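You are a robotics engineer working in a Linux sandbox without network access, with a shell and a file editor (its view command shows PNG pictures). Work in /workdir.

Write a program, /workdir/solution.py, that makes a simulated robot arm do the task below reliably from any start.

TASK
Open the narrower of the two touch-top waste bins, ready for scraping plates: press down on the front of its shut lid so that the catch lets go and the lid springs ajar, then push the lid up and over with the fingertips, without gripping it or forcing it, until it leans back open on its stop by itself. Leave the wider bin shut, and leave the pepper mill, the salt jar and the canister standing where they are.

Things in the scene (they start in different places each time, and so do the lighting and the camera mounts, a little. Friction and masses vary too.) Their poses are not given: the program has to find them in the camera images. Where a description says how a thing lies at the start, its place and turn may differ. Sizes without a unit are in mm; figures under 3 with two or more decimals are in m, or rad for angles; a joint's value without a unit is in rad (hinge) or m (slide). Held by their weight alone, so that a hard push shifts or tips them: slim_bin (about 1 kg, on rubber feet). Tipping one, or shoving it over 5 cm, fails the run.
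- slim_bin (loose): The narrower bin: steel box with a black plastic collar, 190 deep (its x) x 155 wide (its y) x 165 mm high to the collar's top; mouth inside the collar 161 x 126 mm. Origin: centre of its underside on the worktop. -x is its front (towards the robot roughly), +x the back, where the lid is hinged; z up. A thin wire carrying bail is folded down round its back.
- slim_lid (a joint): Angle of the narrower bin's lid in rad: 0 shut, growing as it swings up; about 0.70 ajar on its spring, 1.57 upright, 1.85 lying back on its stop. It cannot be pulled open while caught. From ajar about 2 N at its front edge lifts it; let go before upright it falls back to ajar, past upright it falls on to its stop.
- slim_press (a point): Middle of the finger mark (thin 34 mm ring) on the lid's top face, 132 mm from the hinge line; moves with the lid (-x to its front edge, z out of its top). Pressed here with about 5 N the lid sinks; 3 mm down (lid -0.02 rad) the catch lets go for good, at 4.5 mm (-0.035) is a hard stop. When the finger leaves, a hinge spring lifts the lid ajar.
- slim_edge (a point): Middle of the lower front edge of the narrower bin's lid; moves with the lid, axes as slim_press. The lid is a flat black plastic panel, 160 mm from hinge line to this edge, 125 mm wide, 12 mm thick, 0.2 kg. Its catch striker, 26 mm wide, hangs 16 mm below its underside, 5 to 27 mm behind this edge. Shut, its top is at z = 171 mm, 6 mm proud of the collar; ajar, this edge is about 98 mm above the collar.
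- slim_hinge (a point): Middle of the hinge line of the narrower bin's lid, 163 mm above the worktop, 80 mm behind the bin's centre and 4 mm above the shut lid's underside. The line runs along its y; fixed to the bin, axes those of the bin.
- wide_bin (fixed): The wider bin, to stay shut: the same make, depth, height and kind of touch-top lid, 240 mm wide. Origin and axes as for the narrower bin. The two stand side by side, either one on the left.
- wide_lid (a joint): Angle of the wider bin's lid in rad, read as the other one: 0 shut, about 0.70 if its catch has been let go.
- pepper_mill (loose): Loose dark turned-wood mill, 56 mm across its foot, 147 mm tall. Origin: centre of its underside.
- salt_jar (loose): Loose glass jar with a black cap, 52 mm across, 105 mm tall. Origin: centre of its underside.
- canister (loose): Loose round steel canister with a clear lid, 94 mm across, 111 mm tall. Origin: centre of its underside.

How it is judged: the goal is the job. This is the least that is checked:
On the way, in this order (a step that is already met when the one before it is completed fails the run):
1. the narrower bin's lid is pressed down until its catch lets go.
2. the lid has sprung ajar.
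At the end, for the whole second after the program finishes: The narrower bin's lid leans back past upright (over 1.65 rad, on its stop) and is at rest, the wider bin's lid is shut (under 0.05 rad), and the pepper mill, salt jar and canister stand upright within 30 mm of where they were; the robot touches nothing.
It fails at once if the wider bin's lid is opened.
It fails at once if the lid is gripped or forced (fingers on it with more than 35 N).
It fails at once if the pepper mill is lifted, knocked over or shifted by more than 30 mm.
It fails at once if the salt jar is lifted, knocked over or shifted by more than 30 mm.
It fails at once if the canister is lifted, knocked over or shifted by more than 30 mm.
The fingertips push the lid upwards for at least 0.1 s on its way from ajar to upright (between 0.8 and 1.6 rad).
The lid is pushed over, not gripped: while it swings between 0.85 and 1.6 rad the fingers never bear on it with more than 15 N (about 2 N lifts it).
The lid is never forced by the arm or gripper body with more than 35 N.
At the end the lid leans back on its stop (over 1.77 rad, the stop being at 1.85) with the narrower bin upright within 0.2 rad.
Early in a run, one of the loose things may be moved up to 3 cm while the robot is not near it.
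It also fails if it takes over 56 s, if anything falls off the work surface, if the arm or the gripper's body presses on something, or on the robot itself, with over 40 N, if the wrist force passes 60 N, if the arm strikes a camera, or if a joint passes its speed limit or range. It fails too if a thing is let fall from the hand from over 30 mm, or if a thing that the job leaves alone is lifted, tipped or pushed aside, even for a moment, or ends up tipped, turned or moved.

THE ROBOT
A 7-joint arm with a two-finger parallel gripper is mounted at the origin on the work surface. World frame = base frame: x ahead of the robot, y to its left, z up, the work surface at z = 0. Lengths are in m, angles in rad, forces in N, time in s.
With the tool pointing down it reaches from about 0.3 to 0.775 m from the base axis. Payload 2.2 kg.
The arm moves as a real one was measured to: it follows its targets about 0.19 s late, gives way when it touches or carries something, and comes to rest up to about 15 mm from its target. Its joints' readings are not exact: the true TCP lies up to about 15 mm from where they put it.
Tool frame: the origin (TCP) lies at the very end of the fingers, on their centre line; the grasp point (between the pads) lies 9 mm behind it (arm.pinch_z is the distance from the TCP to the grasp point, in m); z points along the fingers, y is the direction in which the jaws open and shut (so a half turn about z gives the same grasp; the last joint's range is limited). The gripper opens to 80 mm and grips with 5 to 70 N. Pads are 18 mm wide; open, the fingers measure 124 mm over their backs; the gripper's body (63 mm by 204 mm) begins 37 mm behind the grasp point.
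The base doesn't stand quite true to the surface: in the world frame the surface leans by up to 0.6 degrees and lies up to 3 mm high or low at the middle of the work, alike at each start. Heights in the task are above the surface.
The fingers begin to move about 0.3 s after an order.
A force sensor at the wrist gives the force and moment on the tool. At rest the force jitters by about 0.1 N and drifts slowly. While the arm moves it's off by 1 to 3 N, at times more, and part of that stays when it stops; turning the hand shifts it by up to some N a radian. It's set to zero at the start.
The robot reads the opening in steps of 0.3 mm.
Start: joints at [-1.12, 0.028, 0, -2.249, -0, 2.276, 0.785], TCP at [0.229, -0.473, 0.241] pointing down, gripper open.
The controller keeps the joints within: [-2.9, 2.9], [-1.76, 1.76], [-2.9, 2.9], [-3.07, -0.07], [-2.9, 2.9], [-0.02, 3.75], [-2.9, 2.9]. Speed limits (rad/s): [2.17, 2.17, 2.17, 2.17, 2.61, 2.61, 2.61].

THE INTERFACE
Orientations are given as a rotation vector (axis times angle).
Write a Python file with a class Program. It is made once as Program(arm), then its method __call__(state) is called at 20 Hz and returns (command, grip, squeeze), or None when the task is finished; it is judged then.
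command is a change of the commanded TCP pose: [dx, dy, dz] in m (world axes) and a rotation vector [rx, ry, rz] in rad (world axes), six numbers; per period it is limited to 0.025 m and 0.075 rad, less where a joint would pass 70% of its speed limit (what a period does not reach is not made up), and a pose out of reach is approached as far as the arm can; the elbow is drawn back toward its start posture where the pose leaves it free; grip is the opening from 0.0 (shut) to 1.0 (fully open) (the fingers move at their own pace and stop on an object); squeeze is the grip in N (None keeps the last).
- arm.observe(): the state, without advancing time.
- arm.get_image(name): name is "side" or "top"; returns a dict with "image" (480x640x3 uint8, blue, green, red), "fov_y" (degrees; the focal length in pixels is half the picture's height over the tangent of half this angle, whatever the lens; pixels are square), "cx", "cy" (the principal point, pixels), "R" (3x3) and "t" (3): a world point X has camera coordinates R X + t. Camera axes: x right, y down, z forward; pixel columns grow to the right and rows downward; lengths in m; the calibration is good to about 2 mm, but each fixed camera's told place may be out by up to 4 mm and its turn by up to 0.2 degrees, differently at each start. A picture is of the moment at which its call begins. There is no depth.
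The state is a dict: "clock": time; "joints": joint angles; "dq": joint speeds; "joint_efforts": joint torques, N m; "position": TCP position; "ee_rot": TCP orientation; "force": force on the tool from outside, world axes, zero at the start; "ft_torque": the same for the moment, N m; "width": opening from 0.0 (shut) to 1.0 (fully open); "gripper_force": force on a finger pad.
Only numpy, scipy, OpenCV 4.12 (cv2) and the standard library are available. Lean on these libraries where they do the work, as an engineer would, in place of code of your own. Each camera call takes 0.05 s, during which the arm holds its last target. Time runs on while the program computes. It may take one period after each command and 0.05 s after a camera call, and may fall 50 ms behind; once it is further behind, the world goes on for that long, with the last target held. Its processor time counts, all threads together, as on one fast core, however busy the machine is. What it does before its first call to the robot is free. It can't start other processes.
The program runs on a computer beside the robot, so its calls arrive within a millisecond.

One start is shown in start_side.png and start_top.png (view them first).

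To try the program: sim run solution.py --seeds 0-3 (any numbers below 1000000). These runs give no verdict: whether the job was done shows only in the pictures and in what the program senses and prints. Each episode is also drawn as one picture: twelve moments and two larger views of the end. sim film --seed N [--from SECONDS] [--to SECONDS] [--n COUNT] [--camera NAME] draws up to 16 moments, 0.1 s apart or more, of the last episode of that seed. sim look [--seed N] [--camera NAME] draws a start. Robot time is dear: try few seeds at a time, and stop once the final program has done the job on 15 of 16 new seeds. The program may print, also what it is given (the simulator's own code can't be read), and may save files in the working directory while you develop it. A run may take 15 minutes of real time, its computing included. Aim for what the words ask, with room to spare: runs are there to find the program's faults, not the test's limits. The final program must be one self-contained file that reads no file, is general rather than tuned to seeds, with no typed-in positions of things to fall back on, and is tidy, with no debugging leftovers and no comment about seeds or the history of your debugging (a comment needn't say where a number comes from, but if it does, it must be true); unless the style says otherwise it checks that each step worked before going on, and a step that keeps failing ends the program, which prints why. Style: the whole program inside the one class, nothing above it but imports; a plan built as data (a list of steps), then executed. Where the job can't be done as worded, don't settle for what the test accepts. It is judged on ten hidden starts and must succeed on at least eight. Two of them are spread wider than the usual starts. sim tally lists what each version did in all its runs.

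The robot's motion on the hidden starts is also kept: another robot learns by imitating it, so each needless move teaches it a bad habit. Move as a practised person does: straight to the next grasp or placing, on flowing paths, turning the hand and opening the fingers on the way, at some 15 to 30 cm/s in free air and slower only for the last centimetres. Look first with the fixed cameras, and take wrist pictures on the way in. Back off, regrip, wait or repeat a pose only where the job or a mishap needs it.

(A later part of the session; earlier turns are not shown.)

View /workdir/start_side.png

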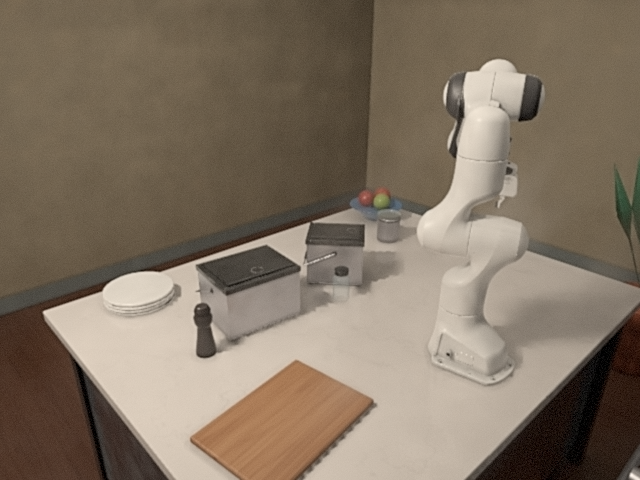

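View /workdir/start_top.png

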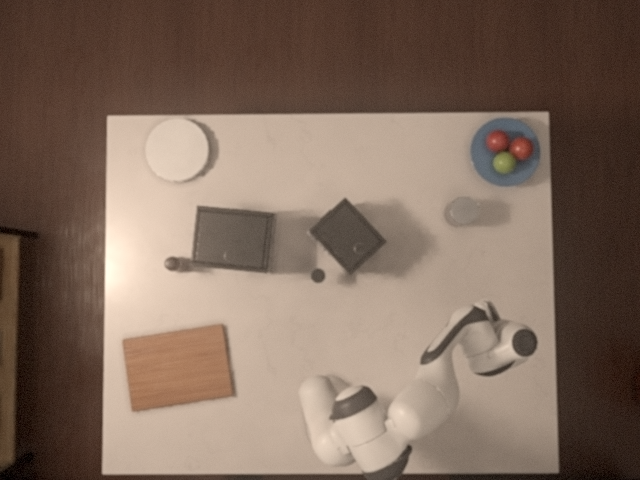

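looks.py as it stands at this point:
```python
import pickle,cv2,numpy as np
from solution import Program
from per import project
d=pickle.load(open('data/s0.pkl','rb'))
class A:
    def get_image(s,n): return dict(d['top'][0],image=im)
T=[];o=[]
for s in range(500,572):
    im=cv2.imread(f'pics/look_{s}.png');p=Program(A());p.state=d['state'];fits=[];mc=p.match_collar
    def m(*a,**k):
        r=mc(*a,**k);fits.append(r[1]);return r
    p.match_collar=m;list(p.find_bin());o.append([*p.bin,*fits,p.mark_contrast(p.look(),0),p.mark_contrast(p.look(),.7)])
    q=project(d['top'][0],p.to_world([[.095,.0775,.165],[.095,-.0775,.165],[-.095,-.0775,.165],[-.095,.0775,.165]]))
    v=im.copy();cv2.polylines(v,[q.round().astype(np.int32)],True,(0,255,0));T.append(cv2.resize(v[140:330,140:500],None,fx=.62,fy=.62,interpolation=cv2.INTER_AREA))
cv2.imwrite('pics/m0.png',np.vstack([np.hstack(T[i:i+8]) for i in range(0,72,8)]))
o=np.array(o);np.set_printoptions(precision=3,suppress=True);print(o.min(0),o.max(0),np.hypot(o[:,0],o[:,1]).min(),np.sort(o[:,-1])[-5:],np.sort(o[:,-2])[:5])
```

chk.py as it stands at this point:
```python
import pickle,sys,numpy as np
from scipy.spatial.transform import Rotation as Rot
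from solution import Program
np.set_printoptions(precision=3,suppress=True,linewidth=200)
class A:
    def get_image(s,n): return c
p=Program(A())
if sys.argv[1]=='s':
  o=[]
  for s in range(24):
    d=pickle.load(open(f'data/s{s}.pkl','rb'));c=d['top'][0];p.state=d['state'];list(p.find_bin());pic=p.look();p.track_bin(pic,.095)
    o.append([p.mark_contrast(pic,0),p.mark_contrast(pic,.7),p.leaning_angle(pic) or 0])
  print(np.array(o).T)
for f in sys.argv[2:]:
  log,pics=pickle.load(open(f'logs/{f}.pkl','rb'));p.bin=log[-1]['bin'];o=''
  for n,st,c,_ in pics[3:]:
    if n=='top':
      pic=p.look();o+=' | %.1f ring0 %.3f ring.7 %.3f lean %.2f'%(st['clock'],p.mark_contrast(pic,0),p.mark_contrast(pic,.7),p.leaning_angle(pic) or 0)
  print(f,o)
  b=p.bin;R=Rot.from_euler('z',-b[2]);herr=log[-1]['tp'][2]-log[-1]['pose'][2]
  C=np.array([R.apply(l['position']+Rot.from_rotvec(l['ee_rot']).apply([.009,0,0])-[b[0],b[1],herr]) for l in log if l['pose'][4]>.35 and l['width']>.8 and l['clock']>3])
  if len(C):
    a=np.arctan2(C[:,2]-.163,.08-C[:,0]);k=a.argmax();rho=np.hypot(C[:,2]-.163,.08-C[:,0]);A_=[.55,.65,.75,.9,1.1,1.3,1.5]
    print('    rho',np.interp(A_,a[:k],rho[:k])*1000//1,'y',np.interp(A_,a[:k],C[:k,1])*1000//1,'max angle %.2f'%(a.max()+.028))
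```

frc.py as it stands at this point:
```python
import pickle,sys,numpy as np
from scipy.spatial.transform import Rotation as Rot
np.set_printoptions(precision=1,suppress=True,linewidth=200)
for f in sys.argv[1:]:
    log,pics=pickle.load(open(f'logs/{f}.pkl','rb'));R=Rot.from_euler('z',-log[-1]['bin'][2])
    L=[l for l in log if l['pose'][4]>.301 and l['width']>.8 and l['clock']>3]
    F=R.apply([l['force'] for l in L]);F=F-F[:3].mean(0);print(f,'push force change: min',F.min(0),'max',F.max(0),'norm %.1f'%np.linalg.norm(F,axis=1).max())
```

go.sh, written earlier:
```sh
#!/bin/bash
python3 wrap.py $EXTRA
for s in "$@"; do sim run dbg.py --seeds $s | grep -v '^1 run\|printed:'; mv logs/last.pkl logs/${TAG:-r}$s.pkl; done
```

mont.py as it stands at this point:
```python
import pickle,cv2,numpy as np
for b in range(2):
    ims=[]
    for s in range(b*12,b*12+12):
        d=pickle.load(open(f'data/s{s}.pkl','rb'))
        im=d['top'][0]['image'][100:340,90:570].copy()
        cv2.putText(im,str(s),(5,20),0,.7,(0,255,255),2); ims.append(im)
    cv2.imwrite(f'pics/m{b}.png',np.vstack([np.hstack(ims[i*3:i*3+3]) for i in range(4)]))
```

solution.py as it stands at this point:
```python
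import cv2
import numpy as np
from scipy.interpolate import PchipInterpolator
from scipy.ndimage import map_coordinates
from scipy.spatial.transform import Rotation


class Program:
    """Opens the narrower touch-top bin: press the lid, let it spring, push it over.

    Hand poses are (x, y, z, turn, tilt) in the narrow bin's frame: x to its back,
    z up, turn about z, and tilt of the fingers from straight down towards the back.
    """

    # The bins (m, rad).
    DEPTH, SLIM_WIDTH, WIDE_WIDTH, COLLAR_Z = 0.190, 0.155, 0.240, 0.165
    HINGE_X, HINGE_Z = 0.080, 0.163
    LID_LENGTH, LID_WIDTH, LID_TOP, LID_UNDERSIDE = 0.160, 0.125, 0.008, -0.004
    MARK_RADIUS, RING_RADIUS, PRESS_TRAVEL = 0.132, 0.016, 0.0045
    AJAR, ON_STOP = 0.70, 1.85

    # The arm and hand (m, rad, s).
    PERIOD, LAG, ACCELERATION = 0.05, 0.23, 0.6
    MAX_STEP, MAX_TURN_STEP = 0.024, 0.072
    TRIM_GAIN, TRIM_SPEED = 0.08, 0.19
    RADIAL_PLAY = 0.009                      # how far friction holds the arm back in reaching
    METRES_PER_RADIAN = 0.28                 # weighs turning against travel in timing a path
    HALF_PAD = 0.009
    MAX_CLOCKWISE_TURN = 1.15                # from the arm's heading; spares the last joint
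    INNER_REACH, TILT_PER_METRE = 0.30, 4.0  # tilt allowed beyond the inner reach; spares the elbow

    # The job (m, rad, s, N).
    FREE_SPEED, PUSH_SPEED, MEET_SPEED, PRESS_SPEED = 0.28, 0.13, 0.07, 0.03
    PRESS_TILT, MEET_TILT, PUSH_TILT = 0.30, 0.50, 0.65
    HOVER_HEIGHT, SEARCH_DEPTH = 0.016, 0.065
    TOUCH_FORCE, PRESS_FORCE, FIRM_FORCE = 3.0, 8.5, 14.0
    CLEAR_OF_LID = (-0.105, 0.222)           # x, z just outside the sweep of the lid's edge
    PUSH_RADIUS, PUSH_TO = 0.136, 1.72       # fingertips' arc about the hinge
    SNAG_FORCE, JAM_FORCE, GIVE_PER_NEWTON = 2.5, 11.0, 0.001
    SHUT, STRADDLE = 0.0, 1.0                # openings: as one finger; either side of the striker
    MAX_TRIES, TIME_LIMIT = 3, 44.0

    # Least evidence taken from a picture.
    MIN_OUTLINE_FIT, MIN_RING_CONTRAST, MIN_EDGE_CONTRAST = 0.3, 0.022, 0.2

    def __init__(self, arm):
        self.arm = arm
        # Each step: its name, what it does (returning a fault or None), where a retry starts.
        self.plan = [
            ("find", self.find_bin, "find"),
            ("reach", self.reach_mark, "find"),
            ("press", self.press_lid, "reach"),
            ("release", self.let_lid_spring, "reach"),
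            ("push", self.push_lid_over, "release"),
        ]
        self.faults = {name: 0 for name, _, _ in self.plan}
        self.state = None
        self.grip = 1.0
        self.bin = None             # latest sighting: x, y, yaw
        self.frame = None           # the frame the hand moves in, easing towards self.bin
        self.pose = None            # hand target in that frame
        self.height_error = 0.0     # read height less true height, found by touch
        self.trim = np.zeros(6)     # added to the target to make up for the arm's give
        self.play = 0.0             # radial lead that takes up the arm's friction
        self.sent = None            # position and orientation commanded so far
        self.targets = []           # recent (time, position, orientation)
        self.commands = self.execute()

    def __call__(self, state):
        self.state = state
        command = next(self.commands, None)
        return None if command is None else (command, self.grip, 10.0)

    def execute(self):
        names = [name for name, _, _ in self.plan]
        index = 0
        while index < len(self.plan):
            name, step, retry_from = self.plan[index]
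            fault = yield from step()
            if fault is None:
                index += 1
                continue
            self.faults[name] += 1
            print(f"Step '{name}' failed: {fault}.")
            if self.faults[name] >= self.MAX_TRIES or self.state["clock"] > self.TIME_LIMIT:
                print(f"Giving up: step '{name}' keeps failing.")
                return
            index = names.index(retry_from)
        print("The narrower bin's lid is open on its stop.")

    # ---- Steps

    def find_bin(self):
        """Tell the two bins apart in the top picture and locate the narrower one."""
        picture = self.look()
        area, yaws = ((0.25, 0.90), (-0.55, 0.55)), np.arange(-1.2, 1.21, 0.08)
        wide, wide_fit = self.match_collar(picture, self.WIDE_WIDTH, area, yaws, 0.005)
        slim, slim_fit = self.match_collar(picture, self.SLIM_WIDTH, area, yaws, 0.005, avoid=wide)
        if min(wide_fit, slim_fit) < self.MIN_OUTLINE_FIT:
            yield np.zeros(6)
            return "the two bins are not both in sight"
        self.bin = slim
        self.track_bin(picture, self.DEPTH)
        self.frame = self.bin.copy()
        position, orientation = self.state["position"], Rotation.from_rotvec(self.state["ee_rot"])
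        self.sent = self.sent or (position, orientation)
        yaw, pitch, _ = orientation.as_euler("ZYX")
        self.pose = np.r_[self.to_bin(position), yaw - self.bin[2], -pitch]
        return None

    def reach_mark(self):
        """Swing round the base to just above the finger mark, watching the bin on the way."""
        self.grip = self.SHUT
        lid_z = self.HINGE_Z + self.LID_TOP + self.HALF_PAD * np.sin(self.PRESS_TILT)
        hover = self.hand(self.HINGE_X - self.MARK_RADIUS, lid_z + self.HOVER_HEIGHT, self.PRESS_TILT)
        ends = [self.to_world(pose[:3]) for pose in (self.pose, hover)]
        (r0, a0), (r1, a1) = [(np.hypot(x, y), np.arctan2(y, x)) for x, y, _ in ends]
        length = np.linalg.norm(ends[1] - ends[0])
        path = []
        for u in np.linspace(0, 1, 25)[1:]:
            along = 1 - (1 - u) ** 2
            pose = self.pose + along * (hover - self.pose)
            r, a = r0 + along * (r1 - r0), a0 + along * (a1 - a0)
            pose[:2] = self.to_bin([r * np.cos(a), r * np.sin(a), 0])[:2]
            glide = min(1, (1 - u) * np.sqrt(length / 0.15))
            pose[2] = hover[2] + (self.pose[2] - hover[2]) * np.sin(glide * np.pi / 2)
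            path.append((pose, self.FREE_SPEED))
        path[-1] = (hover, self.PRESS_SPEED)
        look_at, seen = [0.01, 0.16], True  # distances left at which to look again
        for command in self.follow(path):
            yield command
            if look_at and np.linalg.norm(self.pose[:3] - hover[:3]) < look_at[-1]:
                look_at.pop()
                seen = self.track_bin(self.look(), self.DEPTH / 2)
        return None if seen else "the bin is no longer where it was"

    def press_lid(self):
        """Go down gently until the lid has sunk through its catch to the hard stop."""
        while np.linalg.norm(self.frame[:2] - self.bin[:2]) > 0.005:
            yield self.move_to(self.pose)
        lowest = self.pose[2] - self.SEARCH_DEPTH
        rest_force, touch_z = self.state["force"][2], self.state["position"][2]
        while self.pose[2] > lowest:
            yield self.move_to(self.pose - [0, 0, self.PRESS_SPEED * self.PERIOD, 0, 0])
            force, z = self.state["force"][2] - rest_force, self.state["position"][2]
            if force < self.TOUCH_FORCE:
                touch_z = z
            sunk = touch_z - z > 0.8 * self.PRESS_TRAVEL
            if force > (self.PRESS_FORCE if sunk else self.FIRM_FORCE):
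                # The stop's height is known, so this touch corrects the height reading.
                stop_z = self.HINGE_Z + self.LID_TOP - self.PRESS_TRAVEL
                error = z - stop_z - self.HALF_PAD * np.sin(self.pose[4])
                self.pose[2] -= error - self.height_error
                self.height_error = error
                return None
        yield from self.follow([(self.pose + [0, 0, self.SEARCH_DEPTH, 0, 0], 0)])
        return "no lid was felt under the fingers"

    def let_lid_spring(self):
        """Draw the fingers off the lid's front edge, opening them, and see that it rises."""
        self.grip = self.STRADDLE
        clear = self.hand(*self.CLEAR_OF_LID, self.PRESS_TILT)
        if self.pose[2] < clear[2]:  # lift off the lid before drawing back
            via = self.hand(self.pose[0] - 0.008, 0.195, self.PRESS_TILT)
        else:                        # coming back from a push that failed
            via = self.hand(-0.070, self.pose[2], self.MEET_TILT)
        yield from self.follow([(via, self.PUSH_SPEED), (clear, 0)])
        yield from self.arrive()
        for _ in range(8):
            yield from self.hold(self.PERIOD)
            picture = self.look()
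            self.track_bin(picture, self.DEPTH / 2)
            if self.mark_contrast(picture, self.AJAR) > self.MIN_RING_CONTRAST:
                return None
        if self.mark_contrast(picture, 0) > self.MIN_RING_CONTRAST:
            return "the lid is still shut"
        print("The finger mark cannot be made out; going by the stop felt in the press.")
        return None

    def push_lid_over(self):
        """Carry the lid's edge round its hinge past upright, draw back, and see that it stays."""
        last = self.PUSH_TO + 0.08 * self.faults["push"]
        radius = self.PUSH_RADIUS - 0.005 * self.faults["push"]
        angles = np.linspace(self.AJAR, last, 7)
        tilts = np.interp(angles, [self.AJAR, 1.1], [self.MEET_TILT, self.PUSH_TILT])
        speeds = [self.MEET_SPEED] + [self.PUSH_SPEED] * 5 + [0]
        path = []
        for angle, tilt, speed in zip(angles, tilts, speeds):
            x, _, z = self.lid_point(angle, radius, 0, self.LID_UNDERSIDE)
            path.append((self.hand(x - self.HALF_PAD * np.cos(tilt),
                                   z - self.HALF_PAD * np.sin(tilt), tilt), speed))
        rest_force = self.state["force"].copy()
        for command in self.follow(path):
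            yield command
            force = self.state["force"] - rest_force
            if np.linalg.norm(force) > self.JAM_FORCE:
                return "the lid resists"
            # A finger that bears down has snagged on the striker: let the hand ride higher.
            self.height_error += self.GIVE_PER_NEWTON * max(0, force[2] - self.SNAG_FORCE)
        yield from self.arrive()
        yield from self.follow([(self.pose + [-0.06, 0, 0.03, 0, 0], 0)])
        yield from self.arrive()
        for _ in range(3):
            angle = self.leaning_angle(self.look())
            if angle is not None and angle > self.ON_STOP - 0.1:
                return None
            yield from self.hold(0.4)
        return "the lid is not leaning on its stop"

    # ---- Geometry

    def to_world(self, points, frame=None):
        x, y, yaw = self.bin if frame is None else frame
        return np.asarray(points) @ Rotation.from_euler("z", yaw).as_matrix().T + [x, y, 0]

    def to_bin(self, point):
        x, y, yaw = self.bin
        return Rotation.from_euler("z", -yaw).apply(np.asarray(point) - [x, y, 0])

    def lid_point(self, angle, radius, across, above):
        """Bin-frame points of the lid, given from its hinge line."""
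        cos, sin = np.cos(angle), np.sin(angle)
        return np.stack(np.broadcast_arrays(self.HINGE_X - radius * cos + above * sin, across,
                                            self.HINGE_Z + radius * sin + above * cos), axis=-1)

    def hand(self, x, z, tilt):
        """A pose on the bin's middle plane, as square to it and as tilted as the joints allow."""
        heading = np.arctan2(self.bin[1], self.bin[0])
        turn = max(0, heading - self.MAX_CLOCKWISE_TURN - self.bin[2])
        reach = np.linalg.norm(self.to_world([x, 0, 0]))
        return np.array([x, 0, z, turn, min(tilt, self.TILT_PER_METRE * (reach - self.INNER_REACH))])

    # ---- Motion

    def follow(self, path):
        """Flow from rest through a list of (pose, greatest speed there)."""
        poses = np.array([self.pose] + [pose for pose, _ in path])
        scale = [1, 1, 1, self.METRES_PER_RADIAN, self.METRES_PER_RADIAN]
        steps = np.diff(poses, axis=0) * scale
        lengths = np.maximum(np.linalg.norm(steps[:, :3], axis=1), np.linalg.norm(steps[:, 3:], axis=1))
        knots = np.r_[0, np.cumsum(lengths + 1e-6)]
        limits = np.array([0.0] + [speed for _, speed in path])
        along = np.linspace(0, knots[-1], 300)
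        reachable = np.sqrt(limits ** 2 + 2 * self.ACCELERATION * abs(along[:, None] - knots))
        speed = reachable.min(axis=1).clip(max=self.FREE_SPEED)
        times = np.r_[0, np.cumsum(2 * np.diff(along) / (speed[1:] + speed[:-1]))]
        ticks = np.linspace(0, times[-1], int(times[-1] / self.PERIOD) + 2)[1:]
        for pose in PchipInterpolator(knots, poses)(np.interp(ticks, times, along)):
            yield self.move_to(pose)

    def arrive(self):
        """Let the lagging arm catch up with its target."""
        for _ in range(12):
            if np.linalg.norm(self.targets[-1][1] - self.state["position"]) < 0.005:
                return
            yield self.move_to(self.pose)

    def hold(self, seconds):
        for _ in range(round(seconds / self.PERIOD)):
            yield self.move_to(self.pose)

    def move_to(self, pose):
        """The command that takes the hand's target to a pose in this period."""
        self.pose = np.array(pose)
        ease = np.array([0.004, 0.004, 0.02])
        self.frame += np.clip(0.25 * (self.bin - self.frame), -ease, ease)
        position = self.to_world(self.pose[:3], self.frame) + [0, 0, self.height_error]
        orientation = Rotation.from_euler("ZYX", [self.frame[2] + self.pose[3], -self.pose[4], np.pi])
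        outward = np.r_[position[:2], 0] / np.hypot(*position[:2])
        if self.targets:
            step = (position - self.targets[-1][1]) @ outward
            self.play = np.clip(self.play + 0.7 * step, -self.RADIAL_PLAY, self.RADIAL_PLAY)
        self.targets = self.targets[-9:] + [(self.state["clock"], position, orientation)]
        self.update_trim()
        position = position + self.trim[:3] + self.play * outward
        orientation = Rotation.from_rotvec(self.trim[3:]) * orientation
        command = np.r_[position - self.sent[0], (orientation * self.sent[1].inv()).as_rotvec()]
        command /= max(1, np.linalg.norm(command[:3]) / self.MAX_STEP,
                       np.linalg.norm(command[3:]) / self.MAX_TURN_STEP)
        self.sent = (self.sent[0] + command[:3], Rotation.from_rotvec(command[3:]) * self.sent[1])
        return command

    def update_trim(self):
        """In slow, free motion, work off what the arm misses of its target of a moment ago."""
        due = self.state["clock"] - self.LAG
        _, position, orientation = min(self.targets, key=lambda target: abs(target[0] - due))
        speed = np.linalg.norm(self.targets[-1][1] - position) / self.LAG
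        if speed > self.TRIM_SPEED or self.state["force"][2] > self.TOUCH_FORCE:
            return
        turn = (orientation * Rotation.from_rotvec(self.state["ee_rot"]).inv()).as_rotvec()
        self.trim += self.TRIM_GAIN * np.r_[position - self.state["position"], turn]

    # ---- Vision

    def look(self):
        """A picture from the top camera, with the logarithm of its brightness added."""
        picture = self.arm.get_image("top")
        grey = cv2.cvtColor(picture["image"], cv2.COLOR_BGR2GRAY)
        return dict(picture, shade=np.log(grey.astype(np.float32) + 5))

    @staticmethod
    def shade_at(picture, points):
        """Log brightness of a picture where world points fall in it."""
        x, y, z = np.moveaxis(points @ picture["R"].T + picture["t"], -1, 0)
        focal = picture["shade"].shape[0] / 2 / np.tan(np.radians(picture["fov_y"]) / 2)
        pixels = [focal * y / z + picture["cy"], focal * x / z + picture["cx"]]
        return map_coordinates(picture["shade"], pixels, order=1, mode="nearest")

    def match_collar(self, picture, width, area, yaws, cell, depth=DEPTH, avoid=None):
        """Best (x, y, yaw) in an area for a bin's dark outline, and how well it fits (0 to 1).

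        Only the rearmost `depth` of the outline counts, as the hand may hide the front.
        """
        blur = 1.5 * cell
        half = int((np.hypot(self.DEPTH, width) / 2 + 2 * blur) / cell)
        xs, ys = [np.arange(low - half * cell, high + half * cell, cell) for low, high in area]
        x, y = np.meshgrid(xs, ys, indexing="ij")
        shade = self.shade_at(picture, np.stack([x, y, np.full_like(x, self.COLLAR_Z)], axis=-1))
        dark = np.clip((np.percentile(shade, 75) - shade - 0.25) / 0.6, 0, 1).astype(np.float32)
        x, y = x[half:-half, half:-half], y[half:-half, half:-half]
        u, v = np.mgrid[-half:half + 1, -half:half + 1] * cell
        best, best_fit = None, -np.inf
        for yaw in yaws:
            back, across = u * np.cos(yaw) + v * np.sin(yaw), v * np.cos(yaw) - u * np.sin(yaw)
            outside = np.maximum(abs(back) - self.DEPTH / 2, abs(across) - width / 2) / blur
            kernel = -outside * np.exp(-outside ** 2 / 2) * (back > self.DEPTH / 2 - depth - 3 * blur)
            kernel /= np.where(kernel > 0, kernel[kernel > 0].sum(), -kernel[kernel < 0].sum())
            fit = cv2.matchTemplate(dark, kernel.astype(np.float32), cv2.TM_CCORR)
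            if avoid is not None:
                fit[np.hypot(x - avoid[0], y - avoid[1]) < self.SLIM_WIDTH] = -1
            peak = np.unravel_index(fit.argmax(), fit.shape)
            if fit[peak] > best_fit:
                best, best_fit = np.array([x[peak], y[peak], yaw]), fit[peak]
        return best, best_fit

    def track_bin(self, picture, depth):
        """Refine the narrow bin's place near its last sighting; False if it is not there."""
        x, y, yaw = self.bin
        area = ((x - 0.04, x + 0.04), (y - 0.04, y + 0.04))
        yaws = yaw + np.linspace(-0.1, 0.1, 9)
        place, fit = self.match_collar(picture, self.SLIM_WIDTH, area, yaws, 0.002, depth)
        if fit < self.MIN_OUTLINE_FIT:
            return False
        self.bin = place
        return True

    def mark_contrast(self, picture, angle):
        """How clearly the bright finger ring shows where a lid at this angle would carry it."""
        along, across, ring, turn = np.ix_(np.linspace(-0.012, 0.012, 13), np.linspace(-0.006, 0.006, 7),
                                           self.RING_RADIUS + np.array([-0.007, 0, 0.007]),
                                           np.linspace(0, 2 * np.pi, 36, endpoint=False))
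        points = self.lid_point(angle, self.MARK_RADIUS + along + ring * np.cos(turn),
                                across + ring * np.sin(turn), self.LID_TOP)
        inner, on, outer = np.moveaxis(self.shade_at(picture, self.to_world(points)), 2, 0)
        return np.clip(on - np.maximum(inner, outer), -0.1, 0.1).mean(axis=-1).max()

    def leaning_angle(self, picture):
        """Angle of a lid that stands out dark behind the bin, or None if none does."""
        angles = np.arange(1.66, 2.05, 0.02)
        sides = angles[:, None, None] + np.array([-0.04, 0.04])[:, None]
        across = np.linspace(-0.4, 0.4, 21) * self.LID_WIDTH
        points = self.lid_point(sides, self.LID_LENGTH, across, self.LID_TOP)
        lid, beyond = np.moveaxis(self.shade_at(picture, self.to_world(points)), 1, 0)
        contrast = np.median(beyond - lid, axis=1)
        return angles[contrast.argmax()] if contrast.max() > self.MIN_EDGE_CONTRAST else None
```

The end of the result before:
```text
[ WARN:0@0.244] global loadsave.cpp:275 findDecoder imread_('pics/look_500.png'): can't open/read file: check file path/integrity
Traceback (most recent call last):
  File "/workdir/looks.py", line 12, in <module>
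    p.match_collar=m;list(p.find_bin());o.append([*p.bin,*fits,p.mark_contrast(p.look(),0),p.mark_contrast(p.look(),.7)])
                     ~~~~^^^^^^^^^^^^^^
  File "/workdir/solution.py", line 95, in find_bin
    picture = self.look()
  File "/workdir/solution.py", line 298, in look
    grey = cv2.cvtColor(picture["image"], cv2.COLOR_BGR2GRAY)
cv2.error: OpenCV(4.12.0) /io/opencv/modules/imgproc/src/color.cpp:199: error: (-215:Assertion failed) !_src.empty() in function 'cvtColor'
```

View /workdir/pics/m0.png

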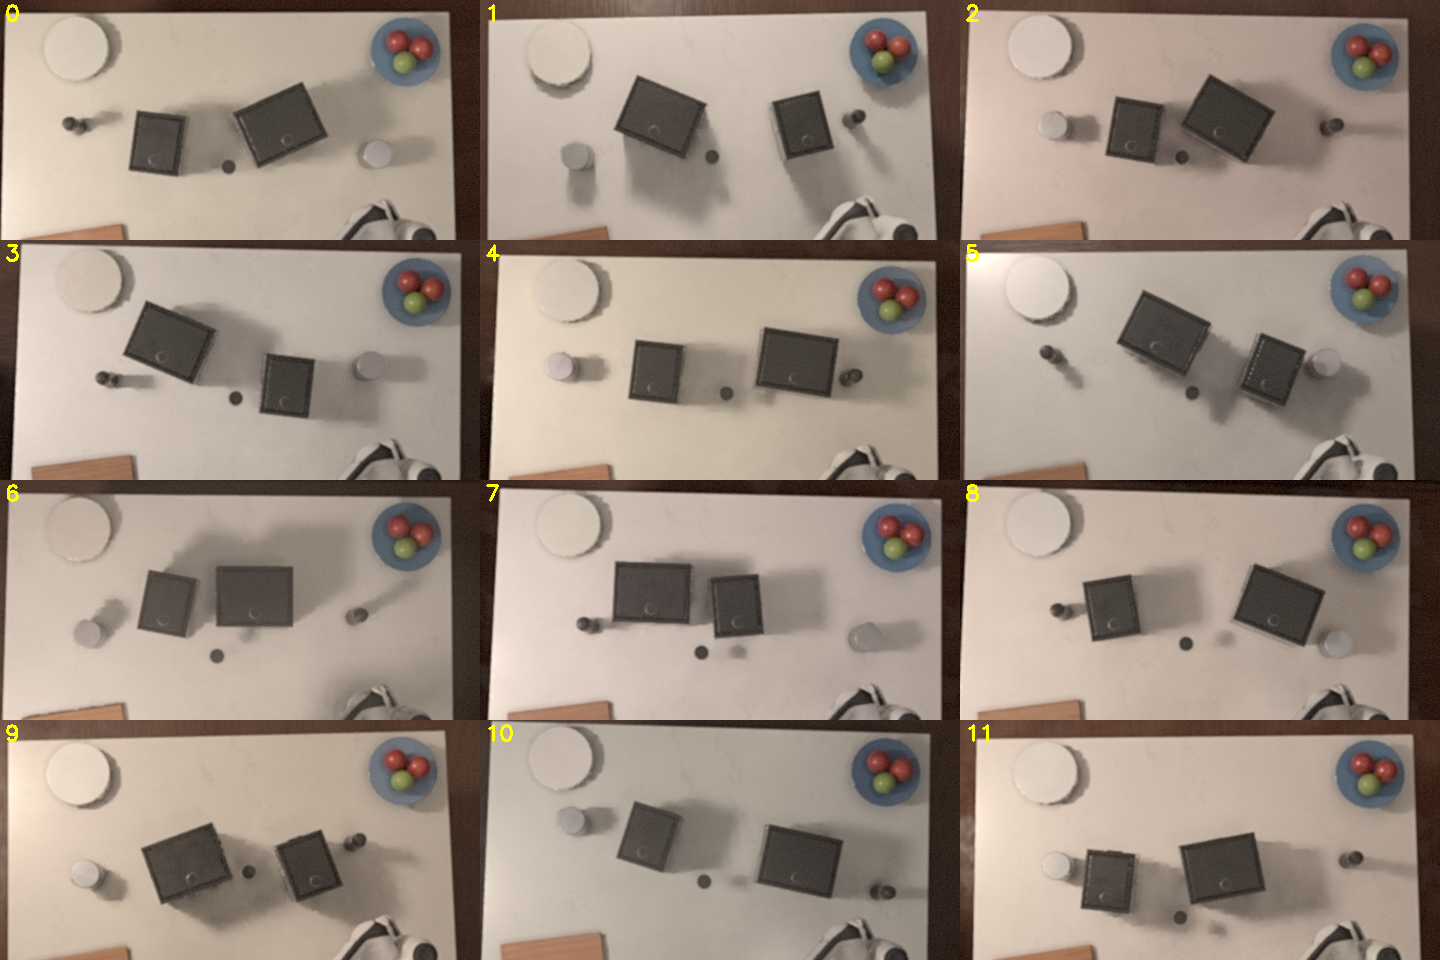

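```bash
cd /workdir; ls pics | grep look | sort -V | sed -n '1,4p;$p'; sed -i 's/look_{s}/look_{s-497}/' looks.py; python3 looks.py
```

View /workdir/pics/m0.png

```text
look_1.png
look_2.png
look_3.png
look_4.png
look_74.png
[ 0.44  -0.315 -0.56   0.498  0.551  0.371  0.024 -0.011] [0.638 0.293 0.64  0.892 0.855 0.708 0.098 0.018] 0.4978192443045976 [0.008 0.011 0.011 0.014 0.018] [0.024 0.034 0.036 0.038 0.039]
```

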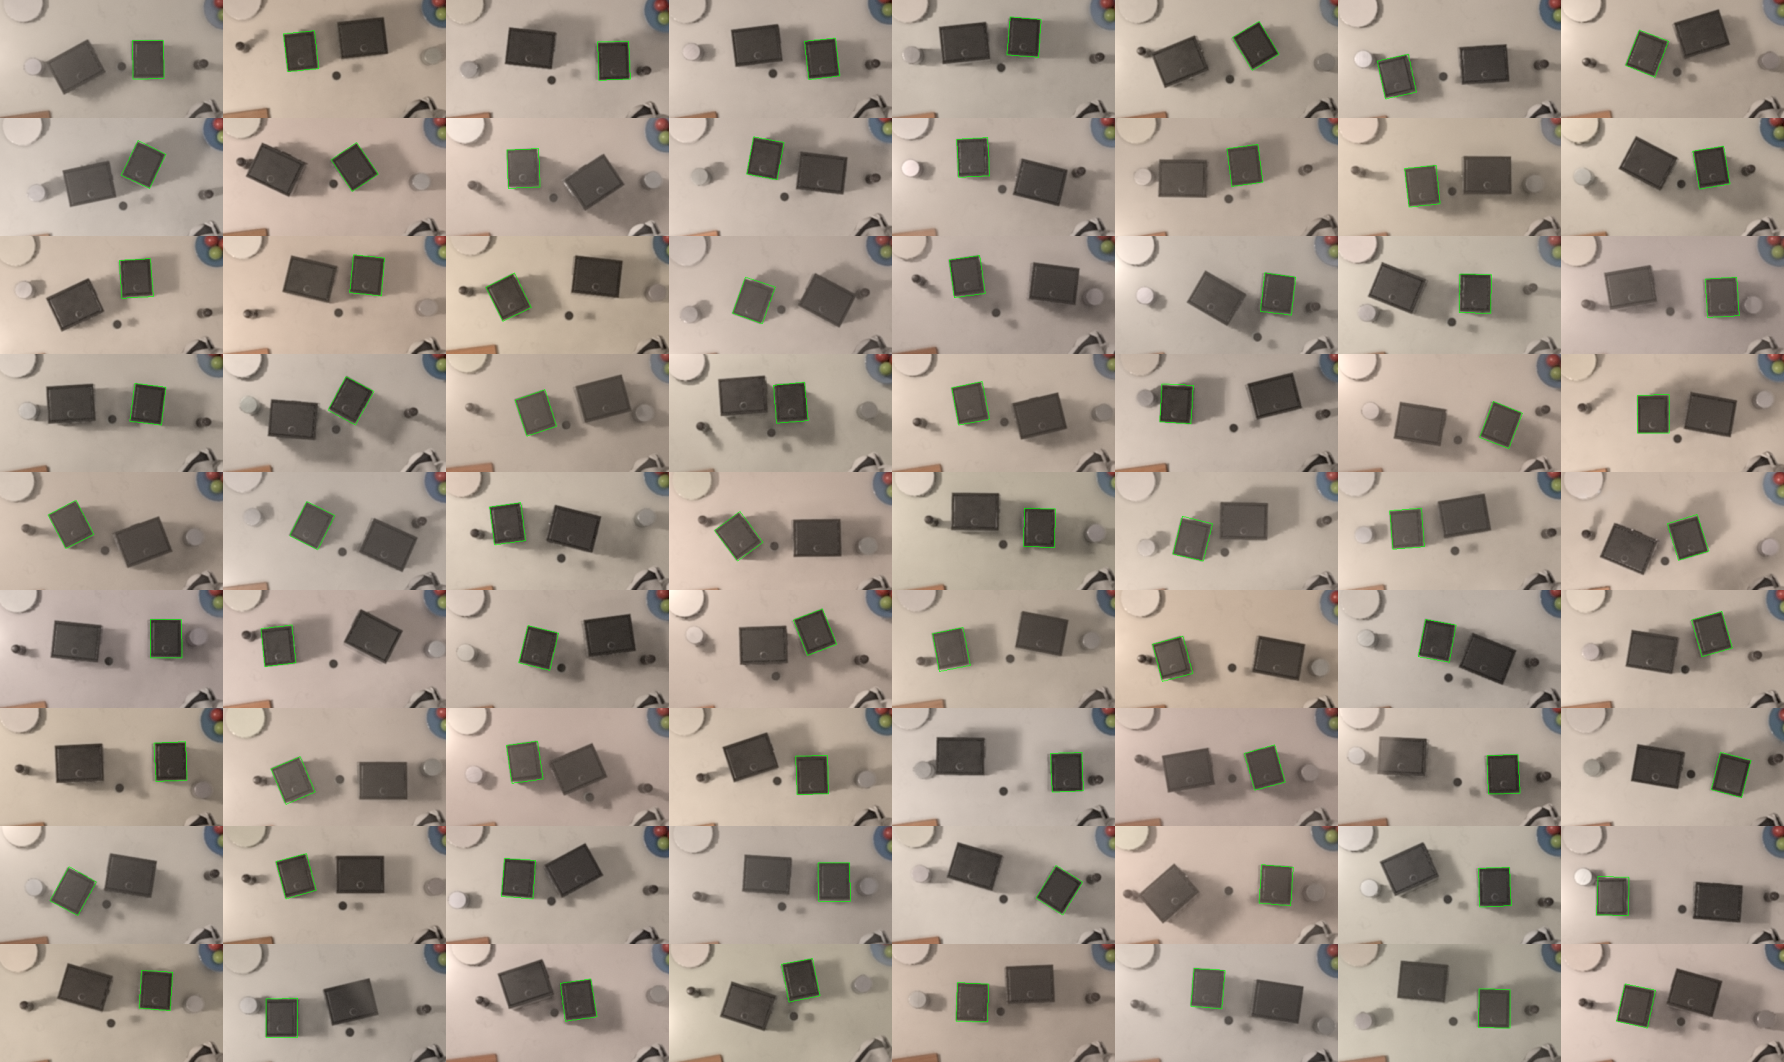

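```bash
cd /workdir; sed -i 's/MIN_EDGE_CONTRAST = 0.3, /MIN_EDGE_CONTRAST = 0.22, /' solution.py; cat >> looks.py <<'E'
psi=o[:,2]-np.arctan2(o[:,1],o[:,0]);print(500+psi.argmin(),psi.min(),500+psi.argmax(),psi.max(),500+o[:,5].argmin(),500+np.hypot(o[:,0],o[:,1]).argmax(),500+np.hypot(o[:,0],o[:,1]).argmin())
open('hard','w').write(' '.join(str(500+i) for i in dict.fromkeys([psi.argmin(),psi.argmax(),o[:,5].argmin(),np.hypot(o[:,0],o[:,1]).argmax(),np.hypot(o[:,0],o[:,1]).argmin()])))
E
python3 looks.py | tail -1; ./go.sh $(cat hard) | grep -v drawn; R=$(for s in $(cat hard); do echo r$s; done); python3 chk.py x $R; python3 frc.py $R
```

```text
556 -0.8662037554936822 505 0.7807761111236953 563 567 514
seed 556: ran (9.95 s)
  peaks (forces smoothed over 0.04 s; joint_speed as a share of its limit): {'wrist_N': 11.15, 'joint_speed': 0.32}
     0.0 [ 0.475  0.205 -0.48 ] True 2.7 [ 0.473  0.203 -0.405] True 3.4 [ 0.471  0.205 -0.43 ] True 5.8 [ 0.473  0.207 -0.455] TrueThe narrower bin's lid is open on its stop.
      herr 0.0009 trim [-0.007 -0.002  0.003 -0.002 -0.003  0.007] q4 -2.62 q6 2.67 q7 2.40 q3 0.62
seed 505: ran (9.15 s)
  peaks (forces smoothed over 0.04 s; joint_speed as a share of its limit): {'wrist_N': 14.86, 'joint_speed': 0.29}
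     0.0 [ 0.577 -0.113  0.535] True 1.4 [ 0.577 -0.115  0.535] True 2.2 [ 0.577 -0.115  0.535] True 5.1 [ 0.577 -0.115  0.535] TrueThe narrower bin's lid is open on its stop.
      herr 0.0025 trim [-0.006  0.001  0.002 -0.002  0.004 -0.003] q4 -2.47 q6 2.70 q7 0.79 q3 0.33
seed 563: ran (10.75 s)
  peaks (forces smoothed over 0.04 s; joint_speed as a share of its limit): {'wrist_N': 15.8, 'joint_speed': 0.3}
     0.0 [ 0.478  0.32  -0.025] True 3.1 [0.476 0.32  0.   ] True 3.9 [ 0.476  0.322 -0.025] True 6.7 [ 0.476  0.322 -0.025] TrueThe narrower bin's lid is open on its stop.
      herr 0.0007 trim [-0.007 -0.001  0.002  0.009  0.007  0.001] q4 -2.57 q6 2.72 q7 2.18 q3 0.51
seed 567: ran (8.8 s)
  peaks (forces smoothed over 0.04 s; joint_speed as a share of its limit): {'wrist_N': 14.5, 'joint_speed': 0.29}
     0.0 [ 0.612 -0.087  0.16 ] True 1.6 [ 0.61  -0.087  0.16 ] True 2.4 [ 0.61  -0.087  0.16 ] True 4.8 [ 0.61  -0.087  0.16 ] TrueThe narrower bin's lid is open on its stop.
      herr 0.0026 trim [-0.007  0.002  0.002  0.008  0.012  0.001] q4 -2.54 q6 2.91 q7 0.79 q3 0.35
seed 514: ran (9.45 s)
  peaks (forces smoothed over 0.04 s; joint_speed as a share of its limit): {'wrist_N': 11.63, 'joint_speed': 0.34}
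     0.0 [0.478 0.145 0.105] True 2.3 [0.476 0.145 0.13 ] True 3.0 [0.476 0.145 0.13 ] True 5.4 [0.48  0.145 0.13 ] TrueThe narrower bin's lid is open on its stop.
      herr 0.0007 trim [-0.008 -0.002  0.003 -0.008  0.006 -0.009] q4 -2.91 q6 3.09 q7 1.31 q3 0.49
r556  | 5.8 ring0 0.001 ring.7 0.078 lean 0.00 | 8.6 ring0 -0.026 ring.7 -0.005 lean 1.84
    rho [152. 139. 133. 132. 134. 137. 139.] y [ 3.  4.  6.  6.  4.  0. -4.] max angle 1.74
r505  | 5.1 ring0 0.026 ring.7 0.099 lean 0.00 | 7.8 ring0 -0.034 ring.7 -0.006 lean 1.84
    rho [149. 137. 132. 131. 133. 136. 138.] y [-3. -5. -6. -5. -3.  0.  2.] max angle 1.74
r563  | 6.7 ring0 0.027 ring.7 0.098 lean 0.00 | 9.3 ring0 -0.030 ring.7 -0.006 lean 1.84
    rho [151. 138. 131. 131. 134. 136. 138.] y [ 3.  4.  5.  5.  2. -1. -3.] max angle 1.74
r567  | 4.8 ring0 0.020 ring.7 0.093 lean 0.00 | 7.4 ring0 -0.009 ring.7 -0.003 lean 1.84
    rho [157. 142. 134. 134. 136. 137. 138.] y [ 2.  1. -1. -1. -1.  0.  1.] max angle 1.75
r514  | 5.4 ring0 0.032 ring.7 0.069 lean 0.00 | 8.1 ring0 -0.031 ring.7 -0.014 lean 1.84
    rho [157. 142. 132. 131. 133. 136. 138.] y [ 0. -1. -1.  0. -1.  0.  0.] max angle 1.75
r556 push force change: min [-2.8 -1.1 -1.1] max [0.7 1.4 0.9] norm 2.8
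r505 push force change: min [-2.2 -1.3 -1.2] max [1.3 1.  1.3] norm 2.5
r563 push force change: min [-1.7 -0.7 -1. ] max [2.1 0.8 2. ] norm 2.4
r567 push force change: min [-2.  -1.2 -1.3] max [2.1 1.4 1.6] norm 2.5
r514 push force change: min [-2.4 -0.9 -1.3] max [1.  1.2 1. ] norm 2.5
```

```bash
cd /workdir; sed -i 's/PUSH_TO = 0.136, 1.72/PUSH_TO = 0.140, 1.72/' solution.py; sim run solution.py --seeds 7000-7007 | tee fin1.txt
```

```text
seed 7000: ran (8.4 s)
  peaks (forces smoothed over 0.04 s; joint_speed as a share of its limit): {'wrist_N': 15.05, 'joint_speed': 0.3}
  printed:
    The narrower bin's lid is open on its stop.
seed 7001: ran (10.6 s)
  peaks (forces smoothed over 0.04 s; joint_speed as a share of its limit): {'wrist_N': 13.97, 'joint_speed': 0.26}
  printed:
    The narrower bin's lid is open on its stop.
seed 7002: ran (9.8 s)
  peaks (forces smoothed over 0.04 s; joint_speed as a share of its limit): {'wrist_N': 15.63, 'joint_speed': 0.3}
  printed:
    The narrower bin's lid is open on its stop.
seed 7003: ran (8.55 s)
  peaks (forces smoothed over 0.04 s; joint_speed as a share of its limit): {'wrist_N': 14.02, 'joint_speed': 0.28}
  printed:
    The narrower bin's lid is open on its stop.
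seed 7004: ran (8.1 s)
  peaks (forces smoothed over 0.04 s; joint_speed as a share of its limit): {'wrist_N': 11.14, 'joint_speed': 0.34}
  printed:
    The narrower bin's lid is open on its stop.
seed 7005: ran (8.6 s)
  peaks (forces smoothed over 0.04 s; joint_speed as a share of its limit): {'wrist_N': 11.42, 'joint_speed': 0.28}
  printed:
    The narrower bin's lid is open on its stop.
seed 7006: ran (9.25 s)
  peaks (forces smoothed over 0.04 s; joint_speed as a share of its limit): {'wrist_N': 12.33, 'joint_speed': 0.36}
  printed:
    The narrower bin's lid is open on its stop.
seed 7007: ran (8.5 s)
  peaks (forces smoothed over 0.04 s; joint_speed as a share of its limit): {'wrist_N': 14.24, 'joint_speed': 0.29}
  printed:
    The narrower bin's lid is open on its stop.
seed 7000 drawn, picture: /workdir/pics/film_62_7000.png
seed 7001 drawn, picture: /workdir/pics/film_62_7001.png
seed 7002 drawn, picture: /workdir/pics/film_62_7002.png
seed 7003 drawn, picture: /workdir/pics/film_62_7003.png
seed 7004 drawn, picture: /workdir/pics/film_62_7004.png
seed 7005 drawn, picture: /workdir/pics/film_62_7005.png
seed 7006 drawn, picture: /workdir/pics/film_62_7006.png
seed 7007 drawn, picture: /workdir/pics/film_62_7007.png
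8 run
```

```bash
cd /workdir; sim run solution.py --seeds 7008-7015 | grep -v 'drawn\|printed'; python3 - <<'E'
import cv2,glob,numpy as np
F=sorted(glob.glob('pics/film_*_70??.png'),key=lambda f:f[-8:])
for b in range(2):
    T=[]
    for f in F[b*8:b*8+8]:
        im=cv2.imread(f);a=cv2.resize(im[60:225,20:240],(400,300),interpolation=cv2.INTER_CUBIC)
        t=np.hstack([a[:,:330],im[675+70:675+370,90:520],im[675+70:675+370,640:1080][:,:400]]).copy();t=cv2.resize(t,None,fx=.85,fy=.85,interpolation=cv2.INTER_AREA);cv2.putText(t,f[-8:-4],(5,20),0,.6,(0,255,255),2);T.append(t)
    cv2.imwrite(f'pics/m{b}.png',np.vstack([np.hstack(T[i:i+2]) for i in range(0,8,2)]))
E
```

View /workdir/pics/m0.png

View /workdir/pics/m1.png

```text
seed 7008: ran (10.35 s)
  peaks (forces smoothed over 0.04 s; joint_speed as a share of its limit): {'wrist_N': 14.5, 'joint_speed': 0.27}
    The narrower bin's lid is open on its stop.
seed 7009: ran (9.5 s)
  peaks (forces smoothed over 0.04 s; joint_speed as a share of its limit): {'wrist_N': 12.23, 'joint_speed': 0.3}
    The narrower bin's lid is open on its stop.
seed 7010: ran (9.4 s)
  peaks (forces smoothed over 0.04 s; joint_speed as a share of its limit): {'wrist_N': 10.59, 'joint_speed': 0.34}
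    The narrower bin's lid is open on its stop.
seed 7011: ran (8.6 s)
  peaks (forces smoothed over 0.04 s; joint_speed as a share of its limit): {'wrist_N': 14.91, 'joint_speed': 0.3}
    The narrower bin's lid is open on its stop.
seed 7012: ran (10.5 s)
  peaks (forces smoothed over 0.04 s; joint_speed as a share of its limit): {'wrist_N': 16.01, 'joint_speed': 0.32}
    The narrower bin's lid is open on its stop.
seed 7013: ran (8.75 s)
  peaks (forces smoothed over 0.04 s; joint_speed as a share of its limit): {'wrist_N': 15.7, 'joint_speed': 0.34}
    The narrower bin's lid is open on its stop.
seed 7014: ran (8.65 s)
  peaks (forces smoothed over 0.04 s; joint_speed as a share of its limit): {'wrist_N': 14.4, 'joint_speed': 0.29}
    The narrower bin's lid is open on its stop.
seed 7015: ran (10.85 s)
  peaks (forces smoothed over 0.04 s; joint_speed as a share of its limit): {'wrist_N': 12.98, 'joint_speed': 0.24}
    The narrower bin's lid is open on its stop.
8 run
```

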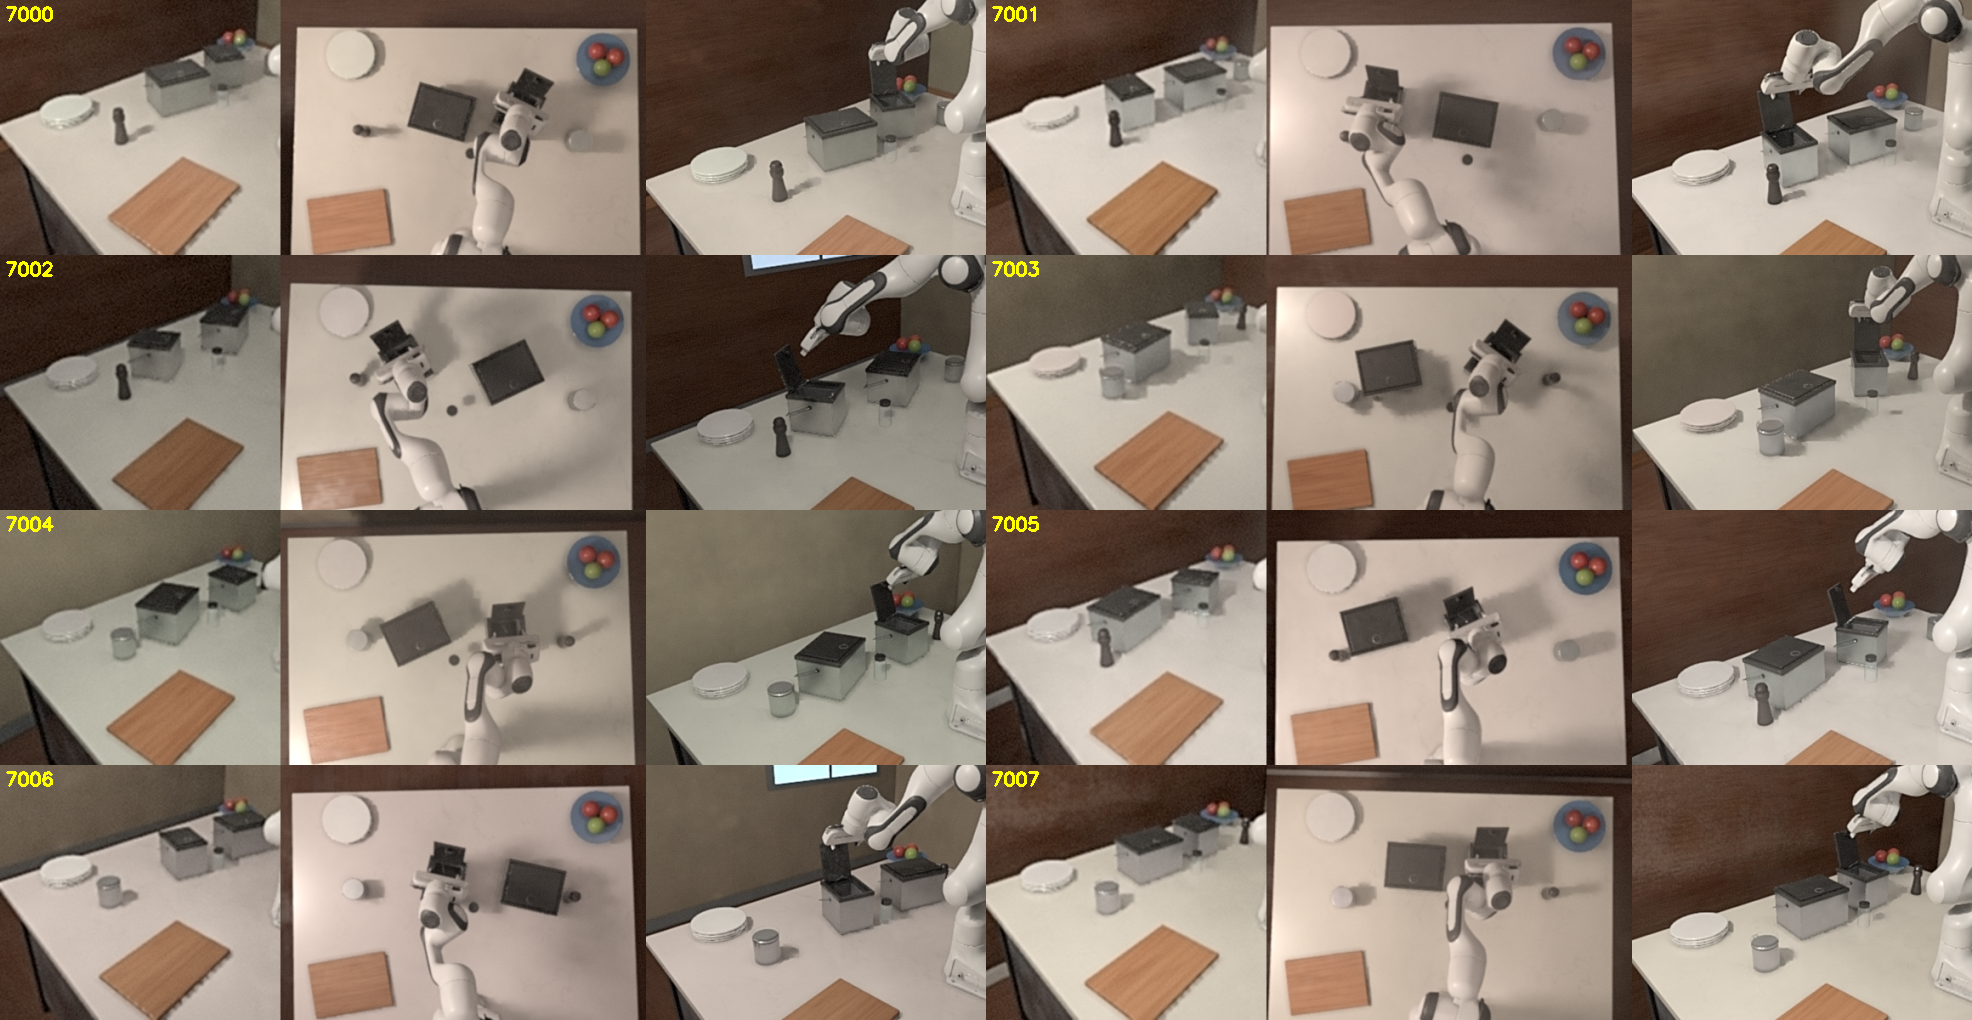

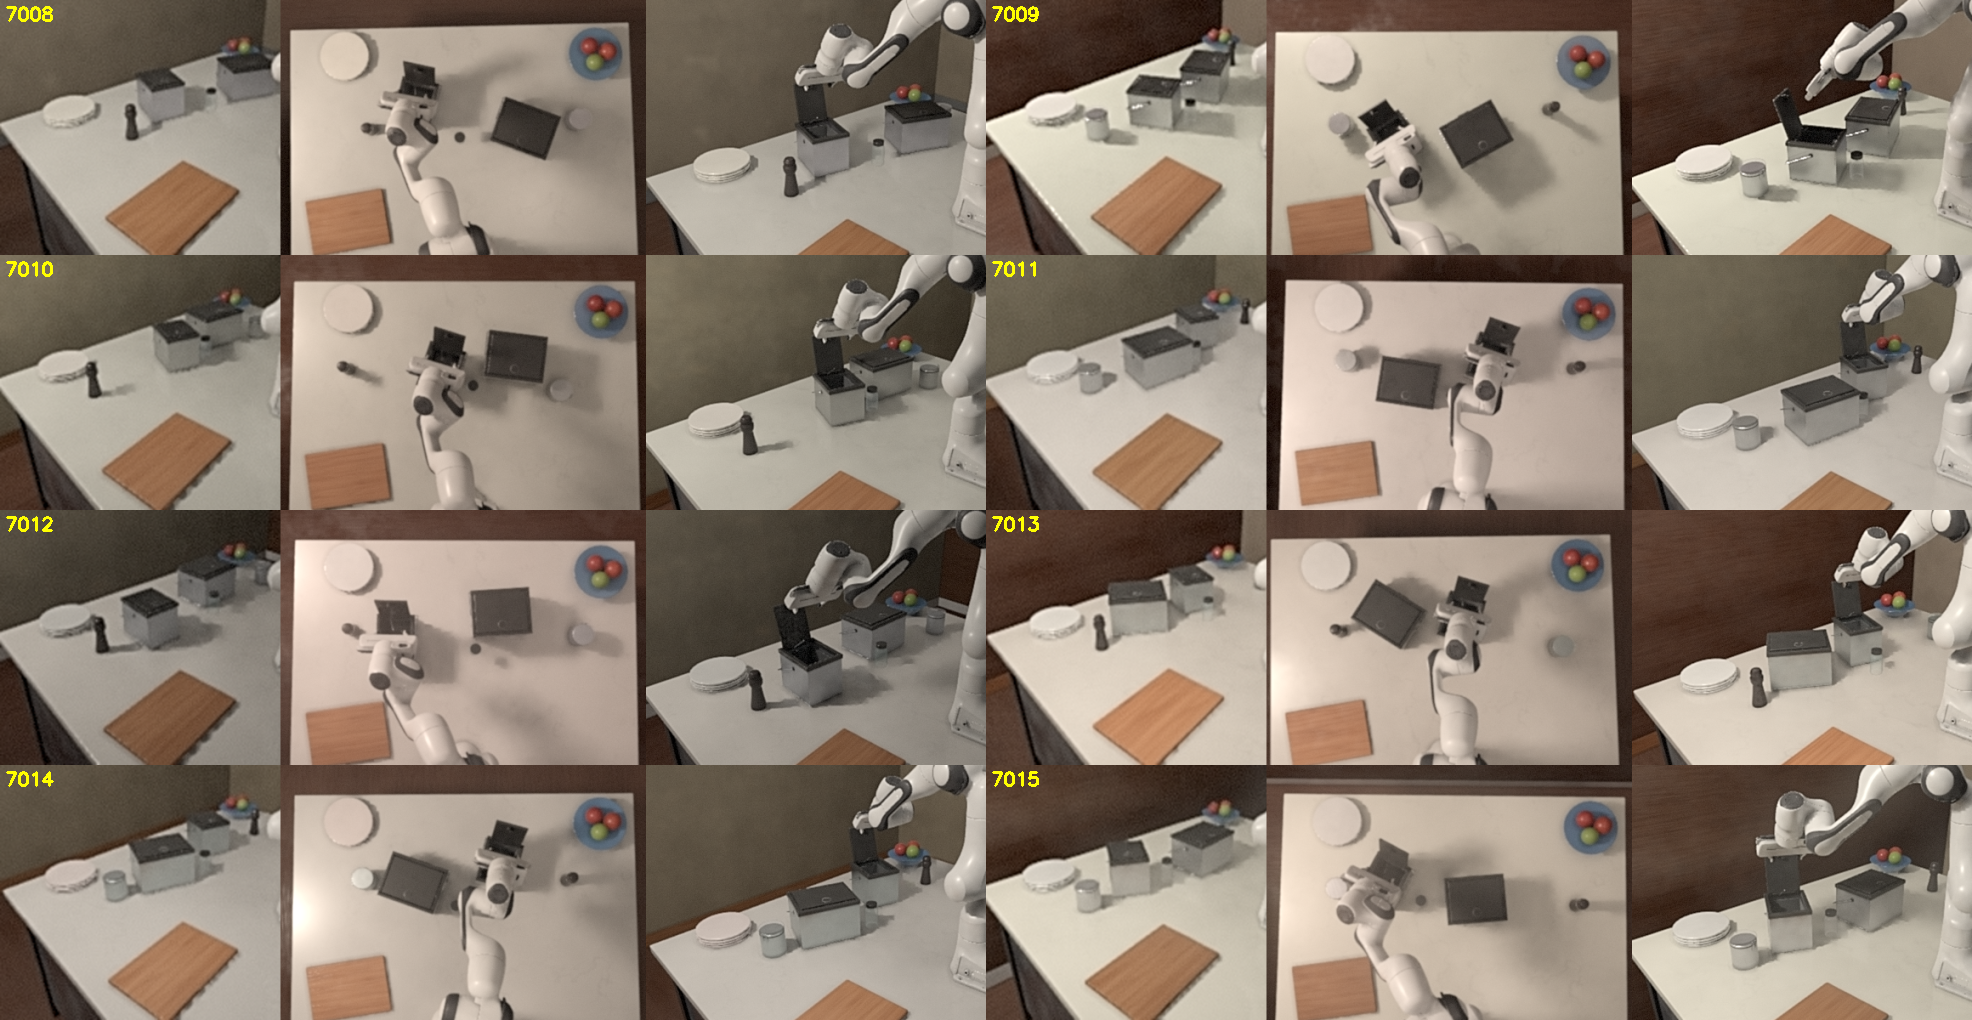

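```bash
cd /workdir; sim tally | tail -25; grep -n -i 'seed\|debug\|open(\|pickle' solution.py; head -8 solution.py; wc -l solution.py
```

```text
version 1, grab.py: 2 runs, on seeds 0-1; peak wrist force 0 N, highest fall 0 mm, largest shift of a thing to be left alone 0 mm
version 2, grab.py: 24 runs, on seeds 0-23; peak wrist force 0 N, highest fall 0 mm, largest shift of a thing to be left alone 0 mm
version 3, exp1.py: 1 runs, on seeds 0; peak wrist force 16 N, highest fall 0 mm, largest shift of a thing to be left alone 0 mm
version 4, dbg.py: 4 runs, on seeds 1,3,15,22; peak wrist force 16 N, highest fall 0 mm, largest shift of a thing to be left alone 0 mm
version 5, dbg.py: 3 runs, on seeds 1,17,22; peak wrist force 1 N, highest fall 0 mm, largest shift of a thing to be left alone 0 mm
version 6, dbg.py: 6 runs, on seeds 1,5,7,9,11,21; peak wrist force 15 N, highest fall 0 mm, largest shift of a thing to be left alone 0 mm
version 7, dbg.py: 3 runs, on seeds 1,5,21; peak wrist force 14 N, highest fall 0 mm, largest shift of a thing to be left alone 0 mm
version 8, dbg.py: 1 runs, on seeds 1; peak wrist force 14 N, highest fall 0 mm, largest shift of a thing to be left alone 0 mm
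version 9, dbg.py: 4 runs, on seeds 0-1,21-22; peak wrist force 14 N, highest fall 0 mm, largest shift of a thing to be left alone 0 mm
version 10, dbg.py: 1 runs, on seeds 14; peak wrist force 16 N, highest fall 0 mm, largest shift of a thing to be left alone 0 mm
version 11, dbg.py: 5 runs, on seeds 505,514,556,563,567; peak wrist force 16 N, highest fall 0 mm, largest shift of a thing to be left alone 0 mm
version 12, solution.py as it stands: 16 runs, on seeds 7000-7015; peak wrist force 16 N, highest fall 0 mm, largest shift of a thing to be left alone 0 mm
import cv2
import numpy as np
from scipy.interpolate import PchipInterpolator
from scipy.ndimage import map_coordinates
from scipy.spatial.transform import Rotation


class Program:
365 solution.py
```

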